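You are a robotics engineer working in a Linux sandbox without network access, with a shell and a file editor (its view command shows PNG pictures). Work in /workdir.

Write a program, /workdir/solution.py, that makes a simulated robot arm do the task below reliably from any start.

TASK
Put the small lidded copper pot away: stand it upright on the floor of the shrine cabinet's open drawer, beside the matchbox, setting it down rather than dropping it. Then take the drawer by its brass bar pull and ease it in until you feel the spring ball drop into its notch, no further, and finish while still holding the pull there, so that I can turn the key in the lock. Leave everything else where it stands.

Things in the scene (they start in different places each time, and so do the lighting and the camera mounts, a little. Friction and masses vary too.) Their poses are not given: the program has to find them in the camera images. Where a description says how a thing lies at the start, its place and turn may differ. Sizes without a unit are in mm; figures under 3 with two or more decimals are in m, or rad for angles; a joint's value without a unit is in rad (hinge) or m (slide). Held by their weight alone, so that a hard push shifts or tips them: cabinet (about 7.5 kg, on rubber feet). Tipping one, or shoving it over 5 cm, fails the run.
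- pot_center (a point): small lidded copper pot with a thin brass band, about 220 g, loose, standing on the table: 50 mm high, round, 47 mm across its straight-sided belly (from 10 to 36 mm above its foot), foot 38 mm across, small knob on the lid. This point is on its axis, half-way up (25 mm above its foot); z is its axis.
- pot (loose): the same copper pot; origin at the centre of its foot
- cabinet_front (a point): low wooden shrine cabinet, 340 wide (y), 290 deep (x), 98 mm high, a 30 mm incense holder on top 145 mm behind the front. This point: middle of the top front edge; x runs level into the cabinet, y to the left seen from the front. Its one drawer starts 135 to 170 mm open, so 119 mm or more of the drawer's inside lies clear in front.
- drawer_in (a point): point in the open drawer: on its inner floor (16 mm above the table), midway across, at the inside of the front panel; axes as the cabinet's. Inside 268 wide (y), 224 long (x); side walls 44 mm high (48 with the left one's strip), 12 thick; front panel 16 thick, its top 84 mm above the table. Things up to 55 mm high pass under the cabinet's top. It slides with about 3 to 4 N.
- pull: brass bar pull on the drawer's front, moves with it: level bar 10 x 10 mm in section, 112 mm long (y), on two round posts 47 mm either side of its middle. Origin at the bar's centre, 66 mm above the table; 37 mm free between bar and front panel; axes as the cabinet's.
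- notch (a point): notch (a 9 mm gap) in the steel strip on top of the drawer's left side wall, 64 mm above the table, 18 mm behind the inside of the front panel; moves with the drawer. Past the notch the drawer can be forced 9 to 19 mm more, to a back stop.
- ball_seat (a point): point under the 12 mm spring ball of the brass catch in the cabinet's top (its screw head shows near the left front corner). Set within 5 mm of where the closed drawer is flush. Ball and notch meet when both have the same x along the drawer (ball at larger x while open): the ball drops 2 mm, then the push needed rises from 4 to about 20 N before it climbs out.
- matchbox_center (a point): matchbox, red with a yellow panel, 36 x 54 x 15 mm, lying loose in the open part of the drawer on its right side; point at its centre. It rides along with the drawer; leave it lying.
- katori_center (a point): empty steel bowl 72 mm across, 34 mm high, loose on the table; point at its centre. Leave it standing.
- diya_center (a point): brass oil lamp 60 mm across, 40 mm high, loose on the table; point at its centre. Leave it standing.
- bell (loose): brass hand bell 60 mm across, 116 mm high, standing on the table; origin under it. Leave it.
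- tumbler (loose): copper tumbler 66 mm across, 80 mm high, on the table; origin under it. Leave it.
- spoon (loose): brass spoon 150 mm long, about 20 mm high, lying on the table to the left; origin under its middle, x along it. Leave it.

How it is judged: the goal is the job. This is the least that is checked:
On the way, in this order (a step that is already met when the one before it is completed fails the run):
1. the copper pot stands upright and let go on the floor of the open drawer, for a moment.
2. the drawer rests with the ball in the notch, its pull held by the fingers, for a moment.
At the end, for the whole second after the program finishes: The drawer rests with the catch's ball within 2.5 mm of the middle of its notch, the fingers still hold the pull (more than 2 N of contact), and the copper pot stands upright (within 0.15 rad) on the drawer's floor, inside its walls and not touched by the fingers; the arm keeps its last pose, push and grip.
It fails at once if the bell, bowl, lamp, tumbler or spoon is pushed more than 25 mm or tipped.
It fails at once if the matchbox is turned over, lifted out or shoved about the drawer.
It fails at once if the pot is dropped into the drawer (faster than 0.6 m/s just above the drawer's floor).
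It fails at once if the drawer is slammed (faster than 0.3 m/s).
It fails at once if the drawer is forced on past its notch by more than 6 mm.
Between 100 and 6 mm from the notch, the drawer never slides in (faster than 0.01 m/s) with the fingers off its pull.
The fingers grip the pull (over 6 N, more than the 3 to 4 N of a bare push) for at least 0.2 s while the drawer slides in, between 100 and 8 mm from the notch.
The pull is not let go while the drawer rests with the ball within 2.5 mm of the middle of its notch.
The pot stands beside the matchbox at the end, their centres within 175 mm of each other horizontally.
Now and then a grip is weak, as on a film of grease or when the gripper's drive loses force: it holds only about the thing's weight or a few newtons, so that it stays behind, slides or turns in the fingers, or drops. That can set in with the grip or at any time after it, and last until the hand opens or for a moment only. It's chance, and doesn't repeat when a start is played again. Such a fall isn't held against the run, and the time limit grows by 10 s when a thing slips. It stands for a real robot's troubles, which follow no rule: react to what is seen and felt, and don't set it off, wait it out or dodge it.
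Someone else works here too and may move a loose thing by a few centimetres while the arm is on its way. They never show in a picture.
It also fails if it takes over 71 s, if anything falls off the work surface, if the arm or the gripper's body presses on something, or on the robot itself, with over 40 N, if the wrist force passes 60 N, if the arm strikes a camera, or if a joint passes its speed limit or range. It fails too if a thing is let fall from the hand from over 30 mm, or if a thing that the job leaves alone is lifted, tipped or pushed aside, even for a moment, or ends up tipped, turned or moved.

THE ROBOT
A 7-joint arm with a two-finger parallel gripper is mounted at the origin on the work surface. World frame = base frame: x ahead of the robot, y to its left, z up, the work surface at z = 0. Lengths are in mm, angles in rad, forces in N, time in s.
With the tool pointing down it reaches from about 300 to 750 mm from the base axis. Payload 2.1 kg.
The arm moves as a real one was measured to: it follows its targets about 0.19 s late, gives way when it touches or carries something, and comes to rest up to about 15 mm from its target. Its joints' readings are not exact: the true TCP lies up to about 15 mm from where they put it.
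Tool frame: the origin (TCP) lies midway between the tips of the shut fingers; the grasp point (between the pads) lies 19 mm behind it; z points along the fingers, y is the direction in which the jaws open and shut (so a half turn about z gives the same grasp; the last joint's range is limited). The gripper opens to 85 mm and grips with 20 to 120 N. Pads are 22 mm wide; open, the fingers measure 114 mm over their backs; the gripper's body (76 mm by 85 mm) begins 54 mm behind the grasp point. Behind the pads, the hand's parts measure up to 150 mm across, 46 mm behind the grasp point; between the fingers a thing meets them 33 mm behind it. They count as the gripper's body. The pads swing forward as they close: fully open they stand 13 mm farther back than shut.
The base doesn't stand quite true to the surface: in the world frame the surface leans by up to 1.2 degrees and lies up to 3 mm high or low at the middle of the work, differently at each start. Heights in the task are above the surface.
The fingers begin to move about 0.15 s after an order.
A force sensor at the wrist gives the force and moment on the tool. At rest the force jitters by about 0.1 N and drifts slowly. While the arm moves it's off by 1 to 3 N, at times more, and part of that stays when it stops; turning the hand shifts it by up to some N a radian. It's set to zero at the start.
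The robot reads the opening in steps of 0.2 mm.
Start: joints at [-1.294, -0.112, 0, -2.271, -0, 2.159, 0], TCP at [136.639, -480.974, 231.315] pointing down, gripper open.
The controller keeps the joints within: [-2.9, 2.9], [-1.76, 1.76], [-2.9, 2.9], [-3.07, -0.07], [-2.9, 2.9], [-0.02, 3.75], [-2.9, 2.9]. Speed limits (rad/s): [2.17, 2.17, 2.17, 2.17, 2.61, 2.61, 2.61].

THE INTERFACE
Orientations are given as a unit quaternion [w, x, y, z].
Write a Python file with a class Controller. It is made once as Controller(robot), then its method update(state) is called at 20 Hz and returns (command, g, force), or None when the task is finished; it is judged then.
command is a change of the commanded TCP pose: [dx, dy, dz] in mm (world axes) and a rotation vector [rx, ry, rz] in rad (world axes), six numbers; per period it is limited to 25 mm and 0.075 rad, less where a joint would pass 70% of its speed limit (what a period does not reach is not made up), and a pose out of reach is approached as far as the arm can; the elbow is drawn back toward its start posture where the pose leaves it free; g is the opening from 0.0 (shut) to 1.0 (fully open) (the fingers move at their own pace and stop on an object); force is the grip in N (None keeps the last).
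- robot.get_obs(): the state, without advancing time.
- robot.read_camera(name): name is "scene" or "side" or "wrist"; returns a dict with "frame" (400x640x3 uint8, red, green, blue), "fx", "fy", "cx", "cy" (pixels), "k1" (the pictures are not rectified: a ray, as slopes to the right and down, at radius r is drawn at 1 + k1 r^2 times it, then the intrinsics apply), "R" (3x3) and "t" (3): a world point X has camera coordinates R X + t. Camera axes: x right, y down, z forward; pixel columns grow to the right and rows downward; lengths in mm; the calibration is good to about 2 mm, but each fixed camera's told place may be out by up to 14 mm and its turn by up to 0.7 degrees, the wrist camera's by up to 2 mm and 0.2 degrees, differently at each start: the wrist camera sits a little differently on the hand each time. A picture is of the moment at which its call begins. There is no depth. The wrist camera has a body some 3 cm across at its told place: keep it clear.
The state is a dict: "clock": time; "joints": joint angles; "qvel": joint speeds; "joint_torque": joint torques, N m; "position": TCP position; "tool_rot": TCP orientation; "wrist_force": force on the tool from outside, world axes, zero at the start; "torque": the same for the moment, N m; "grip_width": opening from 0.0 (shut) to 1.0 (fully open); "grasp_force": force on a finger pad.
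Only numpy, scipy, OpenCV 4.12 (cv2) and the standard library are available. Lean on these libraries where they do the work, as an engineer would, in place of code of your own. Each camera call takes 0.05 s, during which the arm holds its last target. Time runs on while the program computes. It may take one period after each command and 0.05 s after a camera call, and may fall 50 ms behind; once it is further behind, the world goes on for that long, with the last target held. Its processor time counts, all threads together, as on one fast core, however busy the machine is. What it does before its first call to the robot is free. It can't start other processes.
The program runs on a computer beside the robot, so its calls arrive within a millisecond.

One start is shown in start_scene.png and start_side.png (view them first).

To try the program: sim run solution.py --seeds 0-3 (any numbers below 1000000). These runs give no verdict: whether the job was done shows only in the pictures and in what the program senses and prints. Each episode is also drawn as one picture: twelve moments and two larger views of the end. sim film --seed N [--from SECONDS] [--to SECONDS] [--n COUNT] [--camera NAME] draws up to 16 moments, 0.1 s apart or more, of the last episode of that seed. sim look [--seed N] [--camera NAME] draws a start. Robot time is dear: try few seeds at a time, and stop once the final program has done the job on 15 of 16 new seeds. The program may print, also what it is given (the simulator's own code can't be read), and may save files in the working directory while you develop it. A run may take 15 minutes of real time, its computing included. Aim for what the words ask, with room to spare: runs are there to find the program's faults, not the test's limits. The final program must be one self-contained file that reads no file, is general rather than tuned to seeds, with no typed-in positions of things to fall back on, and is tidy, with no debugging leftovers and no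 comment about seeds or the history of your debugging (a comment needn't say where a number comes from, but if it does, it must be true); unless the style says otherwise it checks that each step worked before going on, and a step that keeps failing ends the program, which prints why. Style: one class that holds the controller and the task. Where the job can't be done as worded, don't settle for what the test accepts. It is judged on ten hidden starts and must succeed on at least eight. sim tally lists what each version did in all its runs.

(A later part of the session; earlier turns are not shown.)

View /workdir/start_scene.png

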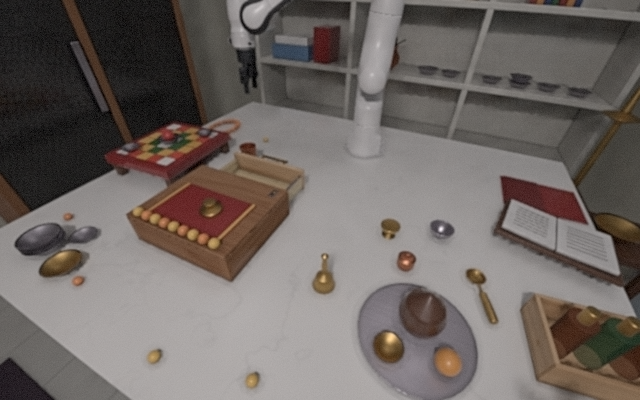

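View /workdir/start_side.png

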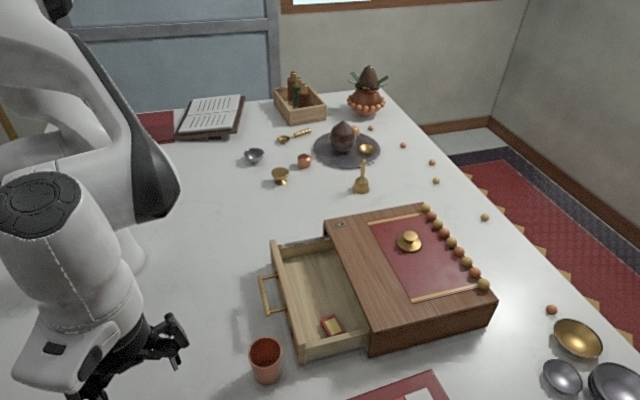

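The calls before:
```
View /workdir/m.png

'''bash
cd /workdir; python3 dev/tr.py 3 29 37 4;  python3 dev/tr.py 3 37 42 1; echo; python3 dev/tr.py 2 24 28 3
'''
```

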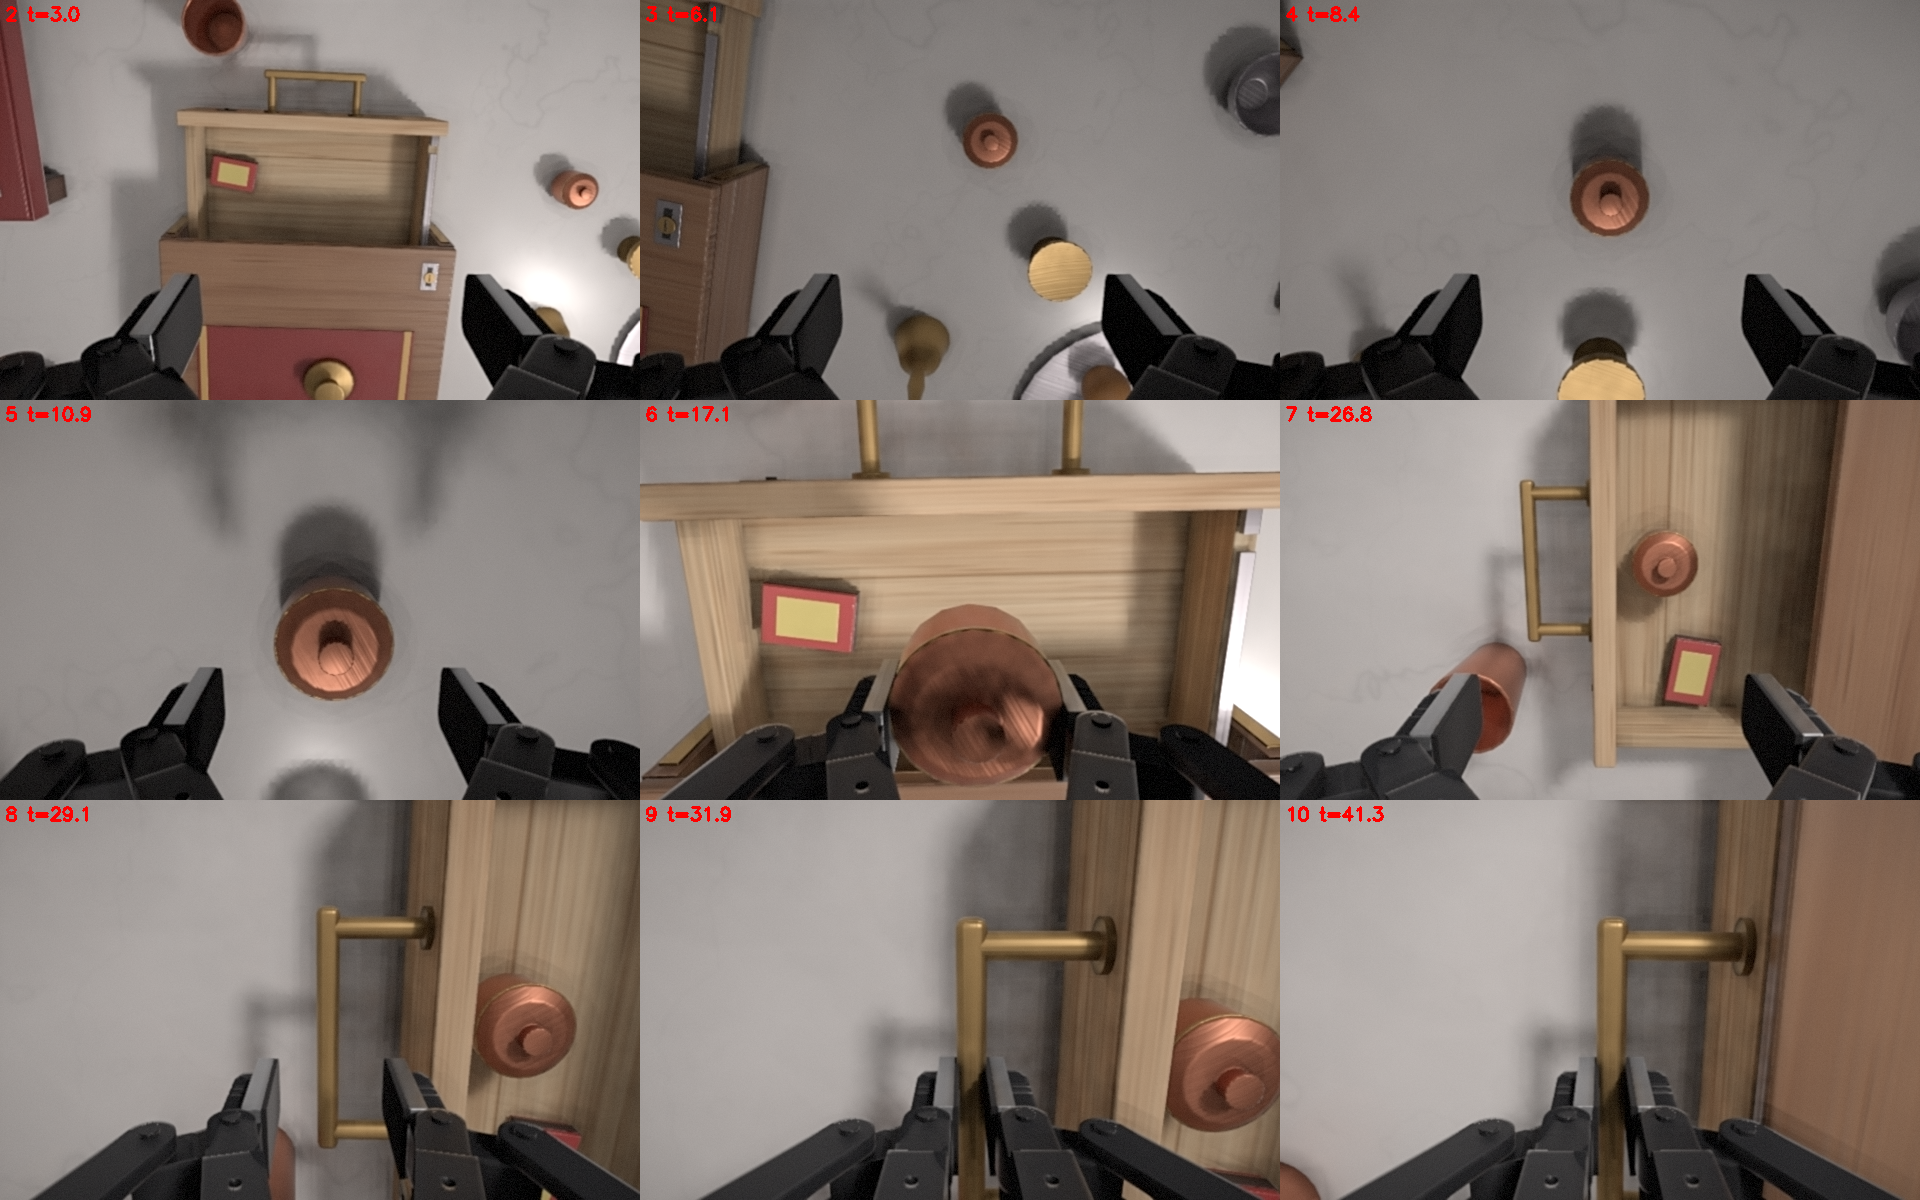

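```text
29.04 [ 434.  -208.7  103.8] err [1.6 0.5 0.9] [ 6  0 -4] trim [ 6.5 -4.3 -0.5] F [ 0.2 -0.1  0. ] w=36.0 sq=0
29.29 [ 436.  -209.7  104.2] err [-0.4  1.4 -4.5] [ 7  2 -4] trim [ 6.7 -3.7 -0.2] F [ 0.1 -0.2 -0. ] w=36.0 sq=0
29.49 [ 435.6 -209.5  101.9] err [  0.    1.3 -18.8] [ 6 -1 -4] trim [ 6.5 -3.  -0.5] F [0.1 0.1 0.4] w=36.0 sq=0
29.69 [ 436.4 -209.8   90. ] err [ -0.8   1.6 -24.9] [ 5 -3 -4] trim [ 6.3 -2.2 -3.2] F [0.2 0.  0.3] w=36.0 sq=0
29.89 [ 437.2 -209.6   69.4] err [ -1.6   1.3 -12.8] [ 2 -4 -2] trim [ 5.6 -1.5 -6.1] F [ 1.  -1.1 -0.2] w=36.0 sq=0
30.09 [ 436.6 -208.9   52.7] err [-1.   0.7  4. ] [-2 -7 -1] trim [ 5.6 -1.5 -6.1] F [ 0.2 -0.3 -0.6] w=36.0 sq=0
30.29 [ 436.5 -209.    49.4] err [-0.9  0.7  7.3] [-2 -7  0] trim [ 5.2 -1.2 -2.9] F [ 0.1 -0.3 -0.1] w=36.0 sq=0
30.49 [ 437.3 -209.2   49.6] err [-1.6  0.9  7.1] [-2 -5  0] trim [ 4.4 -0.7  0.2] F [ 0.2 -0.2 -0.1] w=36.0 sq=0
30.69 [ 437.8 -209.3   50.4] err [-2.2  1.1  6.3] [-1 -3  0] trim [ 3.4 -0.2  3.3] F [ 0.3 -0.1 -0. ] w=36.0 sq=0
30.89 [ 439.3 -210.    53.3] err [-3.7  1.7  3.4] [1 3 0] trim [1.8 0.6 5.7] F [ 0.5 -0.3 -0. ] w=36.0 sq=0
31.09 [ 440.6 -210.6   56.2] err [-5.   2.3  0.5] [3 8 0] trim [-0.6  1.7  6.5] F [ 0.4 -0.1  0. ] w=36.0 sq=0
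31.29 [ 439.3 -209.9   57.1] err [-3.7  1.7 -0.4] [3 9 0] trim [-2.8  2.7  6.4] F [ 0.3 -0.  -0. ] w=36.0 sq=0
31.49 [ 437.3 -208.9   56.9] err [-1.7  0.6 -0.2] [2 7 0] trim [-3.6  3.1  6.3] F [ 0.2  0.1 -0.2] w=36.0 sq=0
31.69 [ 436.3 -208.4   56.7] err [-0.7  0.1 -0.1] [2 6 0] trim [-3.6  3.1  6.3] F [ 0.2 -0.1 -0. ] w=22.7 sq=0
31.89 [ 435.4 -208.2   56.9] err [ 0.4 -0.  -0.2] [ 1  5 -2] trim [-3.6  3.1  6.3] F [ 1.9 -1.2 -3.1] w=8.5 sq=43
32.14 [ 435.4 -208.2   56.9] err [ 3.9 -0.  -0.2] [ 1  5 -2] trim [-3.6  3.1  6.3] F [ 1.5 -1.5 -2.9] w=8.5 sq=43
32.34 [ 435.5 -208.2   56.9] err [11.4 -0.1 -0.2] [ 1  5 -2] trim [-3.6  3.1  6.3] F [ 1.2 -2.3 -2.9] w=8.5 sq=43
32.54 [ 435.7 -208.2   57. ] err [21.1 -0.  -0.3] [ 1  5 -2] trim [-3.6  3.1  6.3] F [-2.5 -2.5 -2.7] w=8.5 sq=43
32.74 [ 436.7 -208.2   57.1] err [30.2  0.  -0.4] [-2  0 -3] trim [-3.6  3.1  6.3] F [-5.3 -2.4 -2.1] w=8.5 sq=43
32.94 [ 441.9 -208.2   57.2] err [35.   0.  -0.5] [-5 -4 -7] trim [-3.6  3.1  6.3] F [-5.8 -2.1 -1.7] w=8.5 sq=43
33.14 [ 450.1 -208.2   57.4] err [36.8 -0.  -0.7] [ -7  -6 -13] trim [-3.6  3.1  6.3] F [-6.7 -1.1 -1.1] w=8.5 sq=43
33.34 [ 459.4 -208.1   57.7] err [37.5 -0.1 -1. ] [ -8  -7 -13] trim [-3.6  3.1  6.3] F [-6.5 -1.2 -0.8] w=8.5 sq=43
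33.54 [ 469.2 -208.    57.9] err [37.7 -0.2 -1.2] [ -9  -6 -13] trim [-3.6  3.1  6.3] F [-6.3 -1.  -0.6] w=8.5 sq=43
33.74 [ 479.2 -207.8   58.2] err [37.6 -0.3 -1.5] [-10  -6 -12] trim [-3.6  3.1  6.3] F [-6.1 -0.4 -0.7] w=8.5 sq=43
33.94 [ 489.3 -207.7   58.5] err [37.5 -0.4 -1.8] [-10  -6 -12] trim [-3.6  3.1  6.3] F [-6.5 -0.5 -0.8] w=8.5 sq=43
34.14 [ 499.4 -207.6   58.8] err [37.4 -0.5 -2.1] [-10  -6 -12] trim [-3.6  3.1  6.3] F [-6.2 -0.8 -0.5] w=8.5 sq=43
34.34 [ 509.5 -207.5   59. ] err [37.3 -0.6 -2.4] [-11  -6 -12] trim [-3.6  3.1  6.3] F [-6.3 -0.5 -0.5] w=8.5 sq=43
34.54 [ 519.6 -207.4   59.3] err [37.2 -0.7 -2.6] [-11  -6 -12] trim [-3.6  3.1  6.3] F [-6.2 -0.6 -0.1] w=8.5 sq=43
34.74 [ 529.7 -207.2   59.6] err [37.1 -0.8 -2.9] [-12  -6 -12] trim [-3.6  3.1  6.3] F [-6.5 -0.5 -0.3] w=8.5 sq=43
34.94 [ 539.8 -207.1   59.9] err [34.9 -1.  -3.2] [-12  -6 -12] trim [-3.6  3.1  6.3] F [-6.1 -0.3  0.5] w=8.5 sq=43
35.14 [ 549.  -207.    60.1] err [30.7 -1.  -3.4] [-12  -5 -12] trim [-3.6  3.1  6.3] F [-6.1 -0.4  0.8] w=8.5 sq=43
35.34 [ 556.1 -206.9   60.3] err [26.3 -1.1 -3.6] [-12  -3 -12] trim [-3.6  3.1  6.3] F [-5.4  0.   0.6] w=8.5 sq=43
35.54 [ 560.7 -206.9   60.4] err [22.9 -1.2 -3.7] [-11  -2 -12] trim [-3.6  3.1  6.3] F [-5.2  0.2  0.7] w=8.5 sq=43
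35.74 [ 563.4 -206.8   60.5] err [21.4 -1.2 -3.8] [-11   0 -12] trim [-3.6  3.1  6.3] F [-4.5 -0.1  0.5] w=8.5 sq=43
35.94 [ 565.2 -206.8   60.6] err [20.9 -1.3 -3.9] [-10   0 -12] trim [-3.6  3.1  6.3] F [-4.6  0.1  0.9] w=8.5 sq=43
36.14 [ 566.6 -206.8   60.6] err [20.7 -1.3 -3.9] [-10   1 -12] trim [-3.6  3.1  6.3] F [-4.8  0.   0.7] w=8.5 sq=43
36.34 [ 567.9 -206.8   60.6] err [20.6 -1.3 -3.9] [-10   1 -12] trim [-3.6  3.1  6.3] F [-5.   0.2  0.8] w=8.5 sq=43
36.54 [ 569.1 -206.8   60.7] err [20.5 -1.3 -4. ] [-10   1 -12] trim [-3.6  3.1  6.3] F [-4.5  0.   0.4] w=8.5 sq=43
36.74 [ 570.4 -206.7   60.7] err [20.5 -1.3 -4. ] [-10   1 -12] trim [-3.6  3.1  6.3] F [-4.7 -0.1  0.6] w=8.5 sq=43
36.94 [ 571.9 -206.7   60.7] err [20.2 -1.3 -4. ] [-10   1 -13] trim [-3.6  3.1  6.3] F [-3.6 -0.1  0.2] w=8.5 sq=43
37.04 [ 573.9 -206.7   60.8] err [18.8 -1.4 -4.1] [-10   3 -13] trim [-3.6  3.1  6.3] F [-1.5 -0.7 -1.2] w=8.5 sq=43
37.09 [ 575.9 -206.6   60.8] err [17.1 -1.4 -4.1] [ -9   5 -13] trim [-3.6  3.1  6.3] F [ 4.5 -1.1 -5.5] w=8.5 sq=42
37.14 [ 578.  -206.5   60.9] err [15.2 -1.5 -4.2] [ -9   6 -13] trim [-3.6  3.1  6.3] F [-6.  -1.8  4.6] w=8.5 sq=44
37.19 [ 578.  -206.6   60.9] err [15.6 -1.5 -4.2] [ -9   5 -13] trim [-3.6  3.1  6.3] F [-3.9 -1.2  0.8] w=8.5 sq=43
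37.24 [ 578.  -206.6   60.9] err [15.9 -1.5 -4.2] [ -9   5 -13] trim [-3.6  3.1  6.3] F [-3.8 -0.9  0.6] w=8.5 sq=43
37.29 [ 578.  -206.6   60.9] err [16.2 -1.5 -4.2] [ -9   5 -13] trim [-3.6  3.1  6.3] F [-3.7 -0.9  0.7] w=8.5 sq=43
37.34 [ 578.  -206.6   60.9] err [16.5 -1.5 -4.2] [ -9   5 -13] trim [-3.6  3.1  6.3] F [-3.9 -1.   0.8] w=8.5 sq=43
37.39 [ 578.  -206.6   60.9] err [16.8 -1.5 -4.2] [ -9   5 -13] trim [-3.6  3.1  6.3] F [-3.7 -0.8  0.7] w=8.5 sq=43
37.44 [ 578.  -206.6   60.9] err [17.1 -1.5 -4.2] [ -9   5 -13] trim [-3.6  3.1  6.3] F [-3.9 -0.9  0.6] w=8.5 sq=43
37.49 [ 578.  -206.6   60.9] err [17.4 -1.5 -4.2] [ -9   5 -13] trim [-3.6  3.1  6.3] F [-3.9 -0.8  0.5] w=8.5 sq=43
37.54 [ 578.  -206.6   60.9] err [17.7 -1.4 -4.2] [ -9   5 -13] trim [-3.6  3.1  6.3] F [-4.  -0.9  0.6] w=8.5 sq=43
37.59 [ 578.  -206.6   60.9] err [18.  -1.5 -4.2] [ -9   4 -13] trim [-3.6  3.1  6.3] F [-4.1 -1.   0.5] w=8.5 sq=43
37.64 [ 578.  -206.6   60.9] err [18.3 -1.5 -4.2] [-10   4 -13] trim [-3.6  3.1  6.3] F [-4.2 -0.8  0.7] w=8.5 sq=43
37.69 [ 578.  -206.6   60.9] err [18.6 -1.5 -4.2] [-10   4 -13] trim [-3.6  3.1  6.3] F [-4.5 -0.8  0.7] w=8.5 sq=43
37.74 [ 578.  -206.6   60.9] err [18.9 -1.5 -4.2] [-10   3 -13] trim [-3.6  3.1  6.3] F [-4.6 -0.9  0.7] w=8.5 sq=43
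37.79 [ 578.  -206.6   60.9] err [19.2 -1.5 -4.2] [-10   3 -13] trim [-3.6  3.1  6.3] F [-4.8 -0.9  0.8] w=8.5 sq=43
37.84 [ 578.  -206.6   60.9] err [19.5 -1.5 -4.2] [-10   2 -13] trim [-3.6  3.1  6.3] F [-5.  -1.   0.8] w=8.5 sq=43
37.89 [ 578.  -206.6   60.9] err [19.7 -1.5 -4.2] [-11   2 -13] trim [-3.6  3.1  6.3] F [-5.1 -0.9  0.8] w=8.5 sq=43
37.94 [ 578.  -206.6   60.9] err [20.  -1.5 -4.2] [-11   1 -13] trim [-3.6  3.1  6.3] F [-5.3 -1.   0.8] w=8.5 sq=43
37.99 [ 578.  -206.6   60.9] err [20.3 -1.5 -4.2] [-11   1 -13] trim [-3.6  3.1  6.3] F [-5.3 -1.   1.1] w=8.5 sq=43
38.04 [ 578.  -206.6   60.9] err [20.6 -1.5 -4.2] [-11   0 -13] trim [-3.6  3.1  6.3] F [-5.5 -1.1  1. ] w=8.5 sq=43
38.09 [ 578.  -206.6   60.9] err [20.9 -1.5 -4.2] [-11   0 -13] trim [-3.6  3.1  6.3] F [-5.7 -1.1  1. ] w=8.5 sq=43
38.14 [ 578.  -206.6   60.9] err [21.2 -1.5 -4.2] [-12  -1 -13] trim [-3.6  3.1  6.3] F [-5.9 -1.1  0.9] w=8.5 sq=43
38.19 [ 578.  -206.6   60.9] err [21.5 -1.5 -4.2] [-12  -1 -12] trim [-3.6  3.1  6.3] F [-6.1 -1.2  1. ] w=8.5 sq=43
38.24 [ 578.  -206.6   60.9] err [21.8 -1.5 -4.2] [-12  -2 -12] trim [-3.6  3.1  6.3] F [-6.3 -1.3  1.1] w=8.5 sq=43
38.29 [ 578.  -206.6   60.9] err [22.1 -1.5 -4.2] [-12  -2 -12] trim [-3.6  3.1  6.3] F [-6.5 -1.2  1.4] w=8.5 sq=43
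38.34 [ 578.  -206.6   60.9] err [22.4 -1.5 -4.2] [-12  -3 -12] trim [-3.6  3.1  6.3] F [-6.6 -1.2  1.2] w=8.5 sq=43
38.39 [ 578.  -206.6   60.9] err [22.7 -1.5 -4.2] [-13  -3 -12] trim [-3.6  3.1  6.3] F [-6.7 -1.1  1.2] w=8.5 sq=43
38.44 [ 578.1 -206.6   60.9] err [23.  -1.4 -4.2] [-13  -4 -12] trim [-3.6  3.1  6.3] F [-6.8 -1.2  1.3] w=8.5 sq=43
38.49 [ 578.1 -206.6   60.9] err [23.3 -1.5 -4.2] [-13  -5 -12] trim [-3.6  3.1  6.3] F [-6.9 -1.2  1.3] w=8.5 sq=43
38.54 [ 578.1 -206.6   60.9] err [23.6 -1.5 -4.2] [-13  -5 -12] trim [-3.6  3.1  6.3] F [-7.  -1.2  1.4] w=8.5 sq=43
38.59 [ 578.1 -206.6   60.9] err [23.9 -1.5 -4.2] [-13  -6 -12] trim [-3.6  3.1  6.3] F [-7.  -1.2  1.4] w=8.5 sq=43
38.64 [ 578.1 -206.6   60.9] err [24.2 -1.4 -4.3] [-14  -6 -12] trim [-3.6  3.1  6.3] F [-7.3 -1.2  1.6] w=8.5 sq=43
38.69 [ 578.1 -206.6   60.9] err [24.5 -1.4 -4.3] [-14  -7 -12] trim [-3.6  3.1  6.3] F [-7.4 -1.1  1.7] w=8.5 sq=43
38.74 [ 578.1 -206.6   60.9] err [24.8 -1.4 -4.2] [-14  -7 -12] trim [-3.6  3.1  6.3] F [-7.6 -1.1  1.5] w=8.5 sq=43
38.79 [ 578.1 -206.6   60.9] err [25.  -1.4 -4.3] [-14  -8 -12] trim [-3.6  3.1  6.3] F [-7.7 -1.1  1.7] w=8.5 sq=43
38.84 [ 578.1 -206.6   60.9] err [25.3 -1.4 -4.3] [-14  -8 -12] trim [-3.6  3.1  6.3] F [-7.9 -1.2  1.6] w=8.5 sq=43
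38.89 [ 578.1 -206.6   60.9] err [25.6 -1.4 -4.3] [-15  -9 -12] trim [-3.6  3.1  6.3] F [-8.1 -1.2  1.8] w=8.5 sq=43
38.94 [ 578.1 -206.6   60.9] err [25.9 -1.4 -4.3] [-15  -9 -12] trim [-3.6  3.1  6.3] F [-8.2 -1.1  1.7] w=8.5 sq=43
38.99 [ 578.1 -206.6   60.9] err [26.2 -1.4 -4.3] [-15 -10 -12] trim [-3.6  3.1  6.3] F [-8.3 -1.   1.8] w=8.5 sq=43
39.04 [ 578.1 -206.6   60.9] err [26.5 -1.4 -4.2] [-15 -10 -12] trim [-3.6  3.1  6.3] F [-8.5 -1.1  2. ] w=8.5 sq=43
39.09 [ 578.1 -206.6   60.9] err [26.8 -1.4 -4.2] [-15 -11 -12] trim [-3.6  3.1  6.3] F [-8.6 -1.   2.1] w=8.5 sq=43
39.14 [ 578.2 -206.6   60.9] err [27.1 -1.4 -4.3] [-16 -11 -12] trim [-3.6  3.1  6.3] F [-8.6 -1.1  2. ] w=8.5 sq=43
39.19 [ 578.2 -206.6   60.9] err [27.4 -1.4 -4.3] [-16 -12 -12] trim [-3.6  3.1  6.3] F [-8.8 -1.   2.1] w=8.5 sq=43
39.24 [ 578.2 -206.6   60.9] err [27.7 -1.4 -4.2] [-16 -12 -12] trim [-3.6  3.1  6.3] F [-9.  -1.   2.2] w=8.5 sq=43
39.29 [ 578.2 -206.6   60.9] err [28.  -1.4 -4.3] [-16 -13 -12] trim [-3.6  3.1  6.3] F [-9.  -0.9  2. ] w=8.5 sq=43
39.34 [ 578.2 -206.6   60.9] err [28.3 -1.4 -4.3] [-16 -13 -12] trim [-3.6  3.1  6.3] F [-9.  -0.8  2.2] w=8.5 sq=43
39.39 [ 578.2 -206.6   60.9] err [28.6 -1.4 -4.3] [-17 -14 -12] trim [-3.6  3.1  6.3] F [-9.4 -0.9  2.2] w=8.5 sq=43
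39.44 [ 578.2 -206.6   60.9] err [28.8 -1.4 -4.3] [-17 -15 -12] trim [-3.6  3.1  6.3] F [-9.3 -1.   2.3] w=8.5 sq=43
39.49 [ 578.2 -206.6   60.9] err [29.1 -1.4 -4.3] [-17 -15 -12] trim [-3.6  3.1  6.3] F [-9.6 -0.8  2.3] w=8.5 sq=43
39.54 [ 578.2 -206.6   60.9] err [29.4 -1.4 -4.3] [-17 -16 -12] trim [-3.6  3.1  6.3] F [-9.7 -0.8  2.3] w=8.5 sq=43
39.59 [ 578.2 -206.6   60.9] err [29.7 -1.4 -4.3] [-17 -16 -11] trim [-3.6  3.1  6.3] F [-9.8 -0.8  2.4] w=8.5 sq=43
39.64 [ 578.2 -206.6   60.9] err [30.  -1.4 -4.3] [-18 -17 -11] trim [-3.6  3.1  6.3] F [-10.   -0.7   2.5] w=8.5 sq=43
39.69 [ 578.2 -206.6   60.9] err [30.3 -1.4 -4.3] [-18 -17 -11] trim [-3.6  3.1  6.3] F [-10.3  -0.8   2.5] w=8.5 sq=43
39.74 [ 578.3 -206.6   61. ] err [30.6 -1.4 -4.3] [-18 -18 -11] trim [-3.6  3.1  6.3] F [-10.3  -0.8   2.6] w=8.5 sq=43
39.79 [ 578.3 -206.6   61. ] err [30.9 -1.4 -4.3] [-18 -18 -11] trim [-3.6  3.1  6.3] F [-10.5  -0.8   2.5] w=8.5 sq=43
39.84 [ 578.3 -206.6   60.9] err [31.2 -1.4 -4.3] [-18 -19 -11] trim [-3.6  3.1  6.3] F [-10.6  -0.8   2.6] w=8.5 sq=43
39.89 [ 578.3 -206.6   60.9] err [31.5 -1.4 -4.3] [-19 -19 -11] trim [-3.6  3.1  6.3] F [-10.8  -0.8   2.7] w=8.5 sq=43
39.94 [ 578.3 -206.6   60.9] err [31.8 -1.4 -4.3] [-19 -20 -11] trim [-3.6  3.1  6.3] F [-10.9  -0.8   2.6] w=8.5 sq=43
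39.99 [ 578.3 -206.6   61. ] err [32.1 -1.4 -4.3] [-19 -20 -11] trim [-3.6  3.1  6.3] F [-11.   -0.8   2.8] w=8.5 sq=44
40.04 [ 578.3 -206.6   61. ] err [32.4 -1.4 -4.3] [-19 -21 -11] trim [-3.6  3.1  6.3] F [-11.2  -0.8   2.8] w=8.5 sq=44
40.09 [ 578.3 -206.6   61. ] err [32.6 -1.4 -4.3] [-20 -22 -11] trim [-3.6  3.1  6.3] F [-11.2  -0.8   2.9] w=8.5 sq=44
40.14 [ 578.3 -206.6   61. ] err [32.9 -1.4 -4.3] [-20 -22 -11] trim [-3.6  3.1  6.3] F [-11.3  -0.7   2.9] w=8.5 sq=44
40.19 [ 578.3 -206.6   61. ] err [33.2 -1.4 -4.3] [-20 -23 -11] trim [-3.6  3.1  6.3] F [-11.7  -0.7   3. ] w=8.5 sq=44
40.24 [ 578.3 -206.6   61. ] err [33.5 -1.4 -4.3] [-20 -23 -11] trim [-3.6  3.1  6.3] F [-11.6  -0.6   2.9] w=8.5 sq=44
40.29 [ 578.3 -206.6   61. ] err [33.5 -1.4 -4.3] [-20 -24 -11] trim [-3.6  3.1  6.3] F [-11.7  -0.7   3.1] w=8.5 sq=44
40.34 [ 578.3 -206.6   61. ] err [33.5 -1.4 -4.3] [-21 -24 -11] trim [-3.6  3.1  6.3] F [-11.9  -0.7   3. ] w=8.5 sq=44
40.39 [ 578.3 -206.7   61. ] err [33.5 -1.4 -4.3] [-21 -25 -11] trim [-3.6  3.1  6.3] F [-11.9  -0.7   3. ] w=8.5 sq=44
40.44 [ 578.3 -206.6   61. ] err [33.5 -1.4 -4.3] [-21 -25 -11] trim [-3.6  3.1  6.3] F [-12.   -0.6   3. ] w=8.5 sq=44
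40.49 [ 578.3 -206.7   61. ] err [33.5 -1.4 -4.3] [-21 -26 -11] trim [-3.6  3.1  6.3] F [-12.   -0.7   3. ] w=8.5 sq=44
40.54 [ 578.3 -206.6   61. ] err [33.5 -1.4 -4.3] [-21 -26 -11] trim [-3.6  3.1  6.3] F [-12.1  -0.7   3.2] w=8.5 sq=44
40.59 [ 578.3 -206.7   61. ] err [33.5 -1.3 -4.3] [-21 -26 -11] trim [-3.6  3.1  6.3] F [-12.1  -0.7   3.2] w=8.5 sq=44
40.64 [ 578.3 -206.7   61. ] err [33.5 -1.3 -4.3] [-21 -26 -11] trim [-3.6  3.1  6.3] F [-12.   -0.7   3.1] w=8.5 sq=44
40.69 [ 578.3 -206.6   61. ] err [33.5 -1.4 -4.3] [-21 -26 -11] trim [-3.6  3.1  6.3] F [-12.2  -0.7   3. ] w=8.5 sq=44
40.74 [ 578.3 -206.7   61. ] err [33.5 -1.4 -4.3] [-21 -26 -11] trim [-3.6  3.1  6.3] F [-12.2  -0.7   3.1] w=8.5 sq=44
40.79 [ 578.3 -206.7   61. ] err [33.5 -1.4 -4.3] [-21 -26 -11] trim [-3.6  3.1  6.3] F [-12.   -0.7   3.1] w=8.5 sq=44
40.84 [ 578.3 -206.6   61. ] err [33.5 -1.4 -4.3] [-21 -26 -11] trim [-3.6  3.1  6.3] F [-12.   -0.7   3.1] w=8.5 sq=44
40.89 [ 578.3 -206.6   61. ] err [33.5 -1.4 -4.3] [-21 -26 -11] trim [-3.6  3.1  6.3] F [-12.   -0.7   3.2] w=8.5 sq=44
40.94 [ 578.3 -206.6   61. ] err [33.5 -1.4 -4.3] [-21 -26 -11] trim [-3.6  3.1  6.3] F [-12.   -0.6   3.1] w=8.5 sq=44
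40.99 [ 578.3 -206.6   61. ] err [33.5 -1.4 -4.3] [-21 -26 -11] trim [-3.6  3.1  6.3] F [-12.1  -0.7   3.1] w=8.5 sq=44
41.04 [ 578.3 -206.7   61. ] err [33.5 -1.3 -4.3] [-21 -26 -11] trim [-3.6  3.1  6.3] F [-12.   -0.8   3.1] w=8.5 sq=44
41.09 [ 578.3 -206.6   61. ] err [33.5 -1.4 -4.3] [-21 -26 -11] trim [-3.6  3.1  6.3] F [-12.   -0.6   3.1] w=8.5 sq=44
41.14 [ 578.3 -206.7   61. ] err [33.5 -1.3 -4.3] [-21 -26 -11] trim [-3.6  3.1  6.3] F [-12.1  -0.6   3.2] w=8.5 sq=44
41.19 [ 578.3 -206.7   61. ] err [33.5 -1.4 -4.3] [-21 -26 -11] trim [-3.6  3.1  6.3] F [-12.   -0.7   3.1] w=8.5 sq=44
41.24 [ 578.3 -206.6   61. ] err [33.5 -1.4 -4.3] [-21 -26 -11] trim [-3.6  3.1  6.3] F [-12.   -0.7   3.1] w=8.5 sq=44
41.29 [ 578.3 -206.6   61. ] err [33.5 -1.4 -4.3] [-21 -26 -11] trim [-3.6  3.1  6.3] F [-11.9  -0.7   3.2] w=8.5 sq=44

24.03 [ 468.3 -276.    75.5] err [  1.6   0.8 -24.8] [  1 -16  -4] trim [ 3.5 -3.4 -1.3] F [-0.3  0.6 -3.3] w=45.5 sq=41
24.18 [ 468.  -276.5   54.5] err [ 2.   1.3 -9.2] [  6 -15  -6] trim [ 4.3 -2.9 -2. ] F [ 0.3  1.3 -3. ] w=45.5 sq=41
24.33 [ 468.4 -276.6   41. ] err [1.5 1.4 4.3] [  6 -12  -6] trim [ 4.3 -2.9 -2. ] F [-0.4  1.  -3.1] w=45.5 sq=41
24.48 [ 468.8 -276.6   36.9] err [1.2 1.5 8.4] [  5 -10  -5] trim [ 4.6 -2.6 -0.4] F [-0.2  1.2 -2.8] w=45.5 sq=41
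24.63 [ 469.5 -276.8   37. ] err [0.4 1.6 8.3] [ 5 -6 -4] trim [ 4.8 -1.9  1.9] F [-0.2  1.1 -2.7] w=45.5 sq=41
24.78 [ 470.  -276.6   37. ] err [-0.1  1.4  8.3] [ 3 -4 -4] trim [ 4.9 -1.4  4.3] F [-0.1  1.1 -2.5] w=45.5 sq=41
24.93 [ 470.5 -276.3   37.5] err [-0.6  1.1  7.8] [ 2 -2 -3] trim [ 4.7 -0.9  6.6] F [-0.3  1.3 -2.7] w=45.5 sq=41
25.08 [ 471.6 -276.4   39.4] err [-1.7  1.3  6. ] [ 1  2 -3] trim [ 4.2 -0.4  9. ] F [-0.2  1.1 -2.9] w=45.5 sq=41
25.23 [ 473.  -276.7   41.8] err [-3.   1.6  3.5] [ 2  7 -2] trim [ 3.2  0.2 10.6] F [ 0.1  1.1 -2.6] w=45.5 sq=41
25.38 [ 474.1 -277.1   44. ] err [-4.2  1.9  1.3] [ 2 11 -2] trim [ 1.7  0.9 11.4] F [-0.3  1.  -2.6] w=45.5 sq=41
25.53 [ 474.9 -277.2   45.4] err [-4.9  2.1 -0.1] [ 2 14 -2] trim [-0.1  1.7 11.5] F [-0.3  1.1 -2.4] w=45.5 sq=41
25.68 [ 474.8 -277.    45.7] err [-4.9  1.8 -0.3] [ 2 15 -2] trim [-2.   2.4 11.4] F [-0.2  1.1 -2.5] w=45.5 sq=41
25.83 [ 473.5 -276.    45.2] err [-3.6  0.8 -2.9] [-1 12 -1] trim [-2.   2.4 11.4] F [-0.2  1.1 -2.5] w=45.5 sq=41
25.98 [ 472.4 -275.1   44.4] err [-2.4 -0.1 -5.1] [-4 10 -1] trim [-2.   2.4 11.4] F [-0.1  1.  -2.6] w=45.5 sq=41
26.13 [ 471.1 -274.    43.2] err [-1.1 -1.2 -6.9] [-6  8 -1] trim [-2.   2.4 11.4] F [-0.2  1.2 -2.6] w=45.5 sq=41
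26.28 [ 469.7 -273.    42.1] err [ 0.3 -2.2 -8.8] [-9  6 -1] trim [-2.   2.4 11.4] F [-0.3  1.1 -2.8] w=45.5 sq=41
26.43 [ 468.4 -272.    41.1] err [  1.5  -3.1 -10.8] [-11   4   0] trim [-2.   2.4 11.4] F [-0.1  1.1 -2.5] w=45.5 sq=41
26.58 [ 467.2 -271.1   39.9] err [  2.7  -4.  -12.5] [-14   2   0] trim [-2.   2.4 11.4] F [-0.2  0.8 -2.7] w=45.5 sq=41
26.73 [ 466.2 -270.4   37.7] err [  3.8  -4.8 -13.4] [-16  -1   0] trim [-2.   2.4 11.4] F [-0.2  1.  -2.6] w=45.5 sq=41
26.88 [ 465.5 -269.9   34.9] err [  4.5  -5.3 -13.5] [-18  -3   0] trim [-2.   2.4 11.4] F [-0.2  0.9 -2.6] w=45.5 sq=41
27.03 [ 465.2 -269.7   31.8] err [  4.7  -5.5 -13.4] [-19  -4   1] trim [-2.   2.4 11.4] F [-0.3  1.2 -2.6] w=45.5 sq=41
27.18 [ 465.1 -269.5   28.7] err [  4.9  -5.6 -13.3] [-19  -3   1] trim [-2.   2.4 11.4] F [-0.1  1.1 -2.7] w=45.5 sq=41
27.33 [ 465.  -269.4   25.6] err [  5.   -5.8 -13.3] [-20  -3   1] trim [-2.   2.4 11.4] F [-0.4  1.1 -2.6] w=45.5 sq=41
27.48 [ 464.9 -269.3   22.6] err [  5.1  -5.9 -13.3] [-20  -3   1] trim [-2.   2.4 11.4] F [-0.1  0.9 -2.6] w=45.5 sq=41
27.63 [ 464.7 -269.2   19.7] err [  5.2  -6.  -13.3] [-20  -3   1] trim [-2.   2.4 11.4] F [-0.2  0.9 -2.9] w=45.5 sq=41
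27.78 [ 464.6 -269.    16.7] err [  5.4  -6.1 -13.4] [-20  -3   1] trim [-2.   2.4 11.4] F [-0.1  1.  -2.4] w=45.5 sq=41
```

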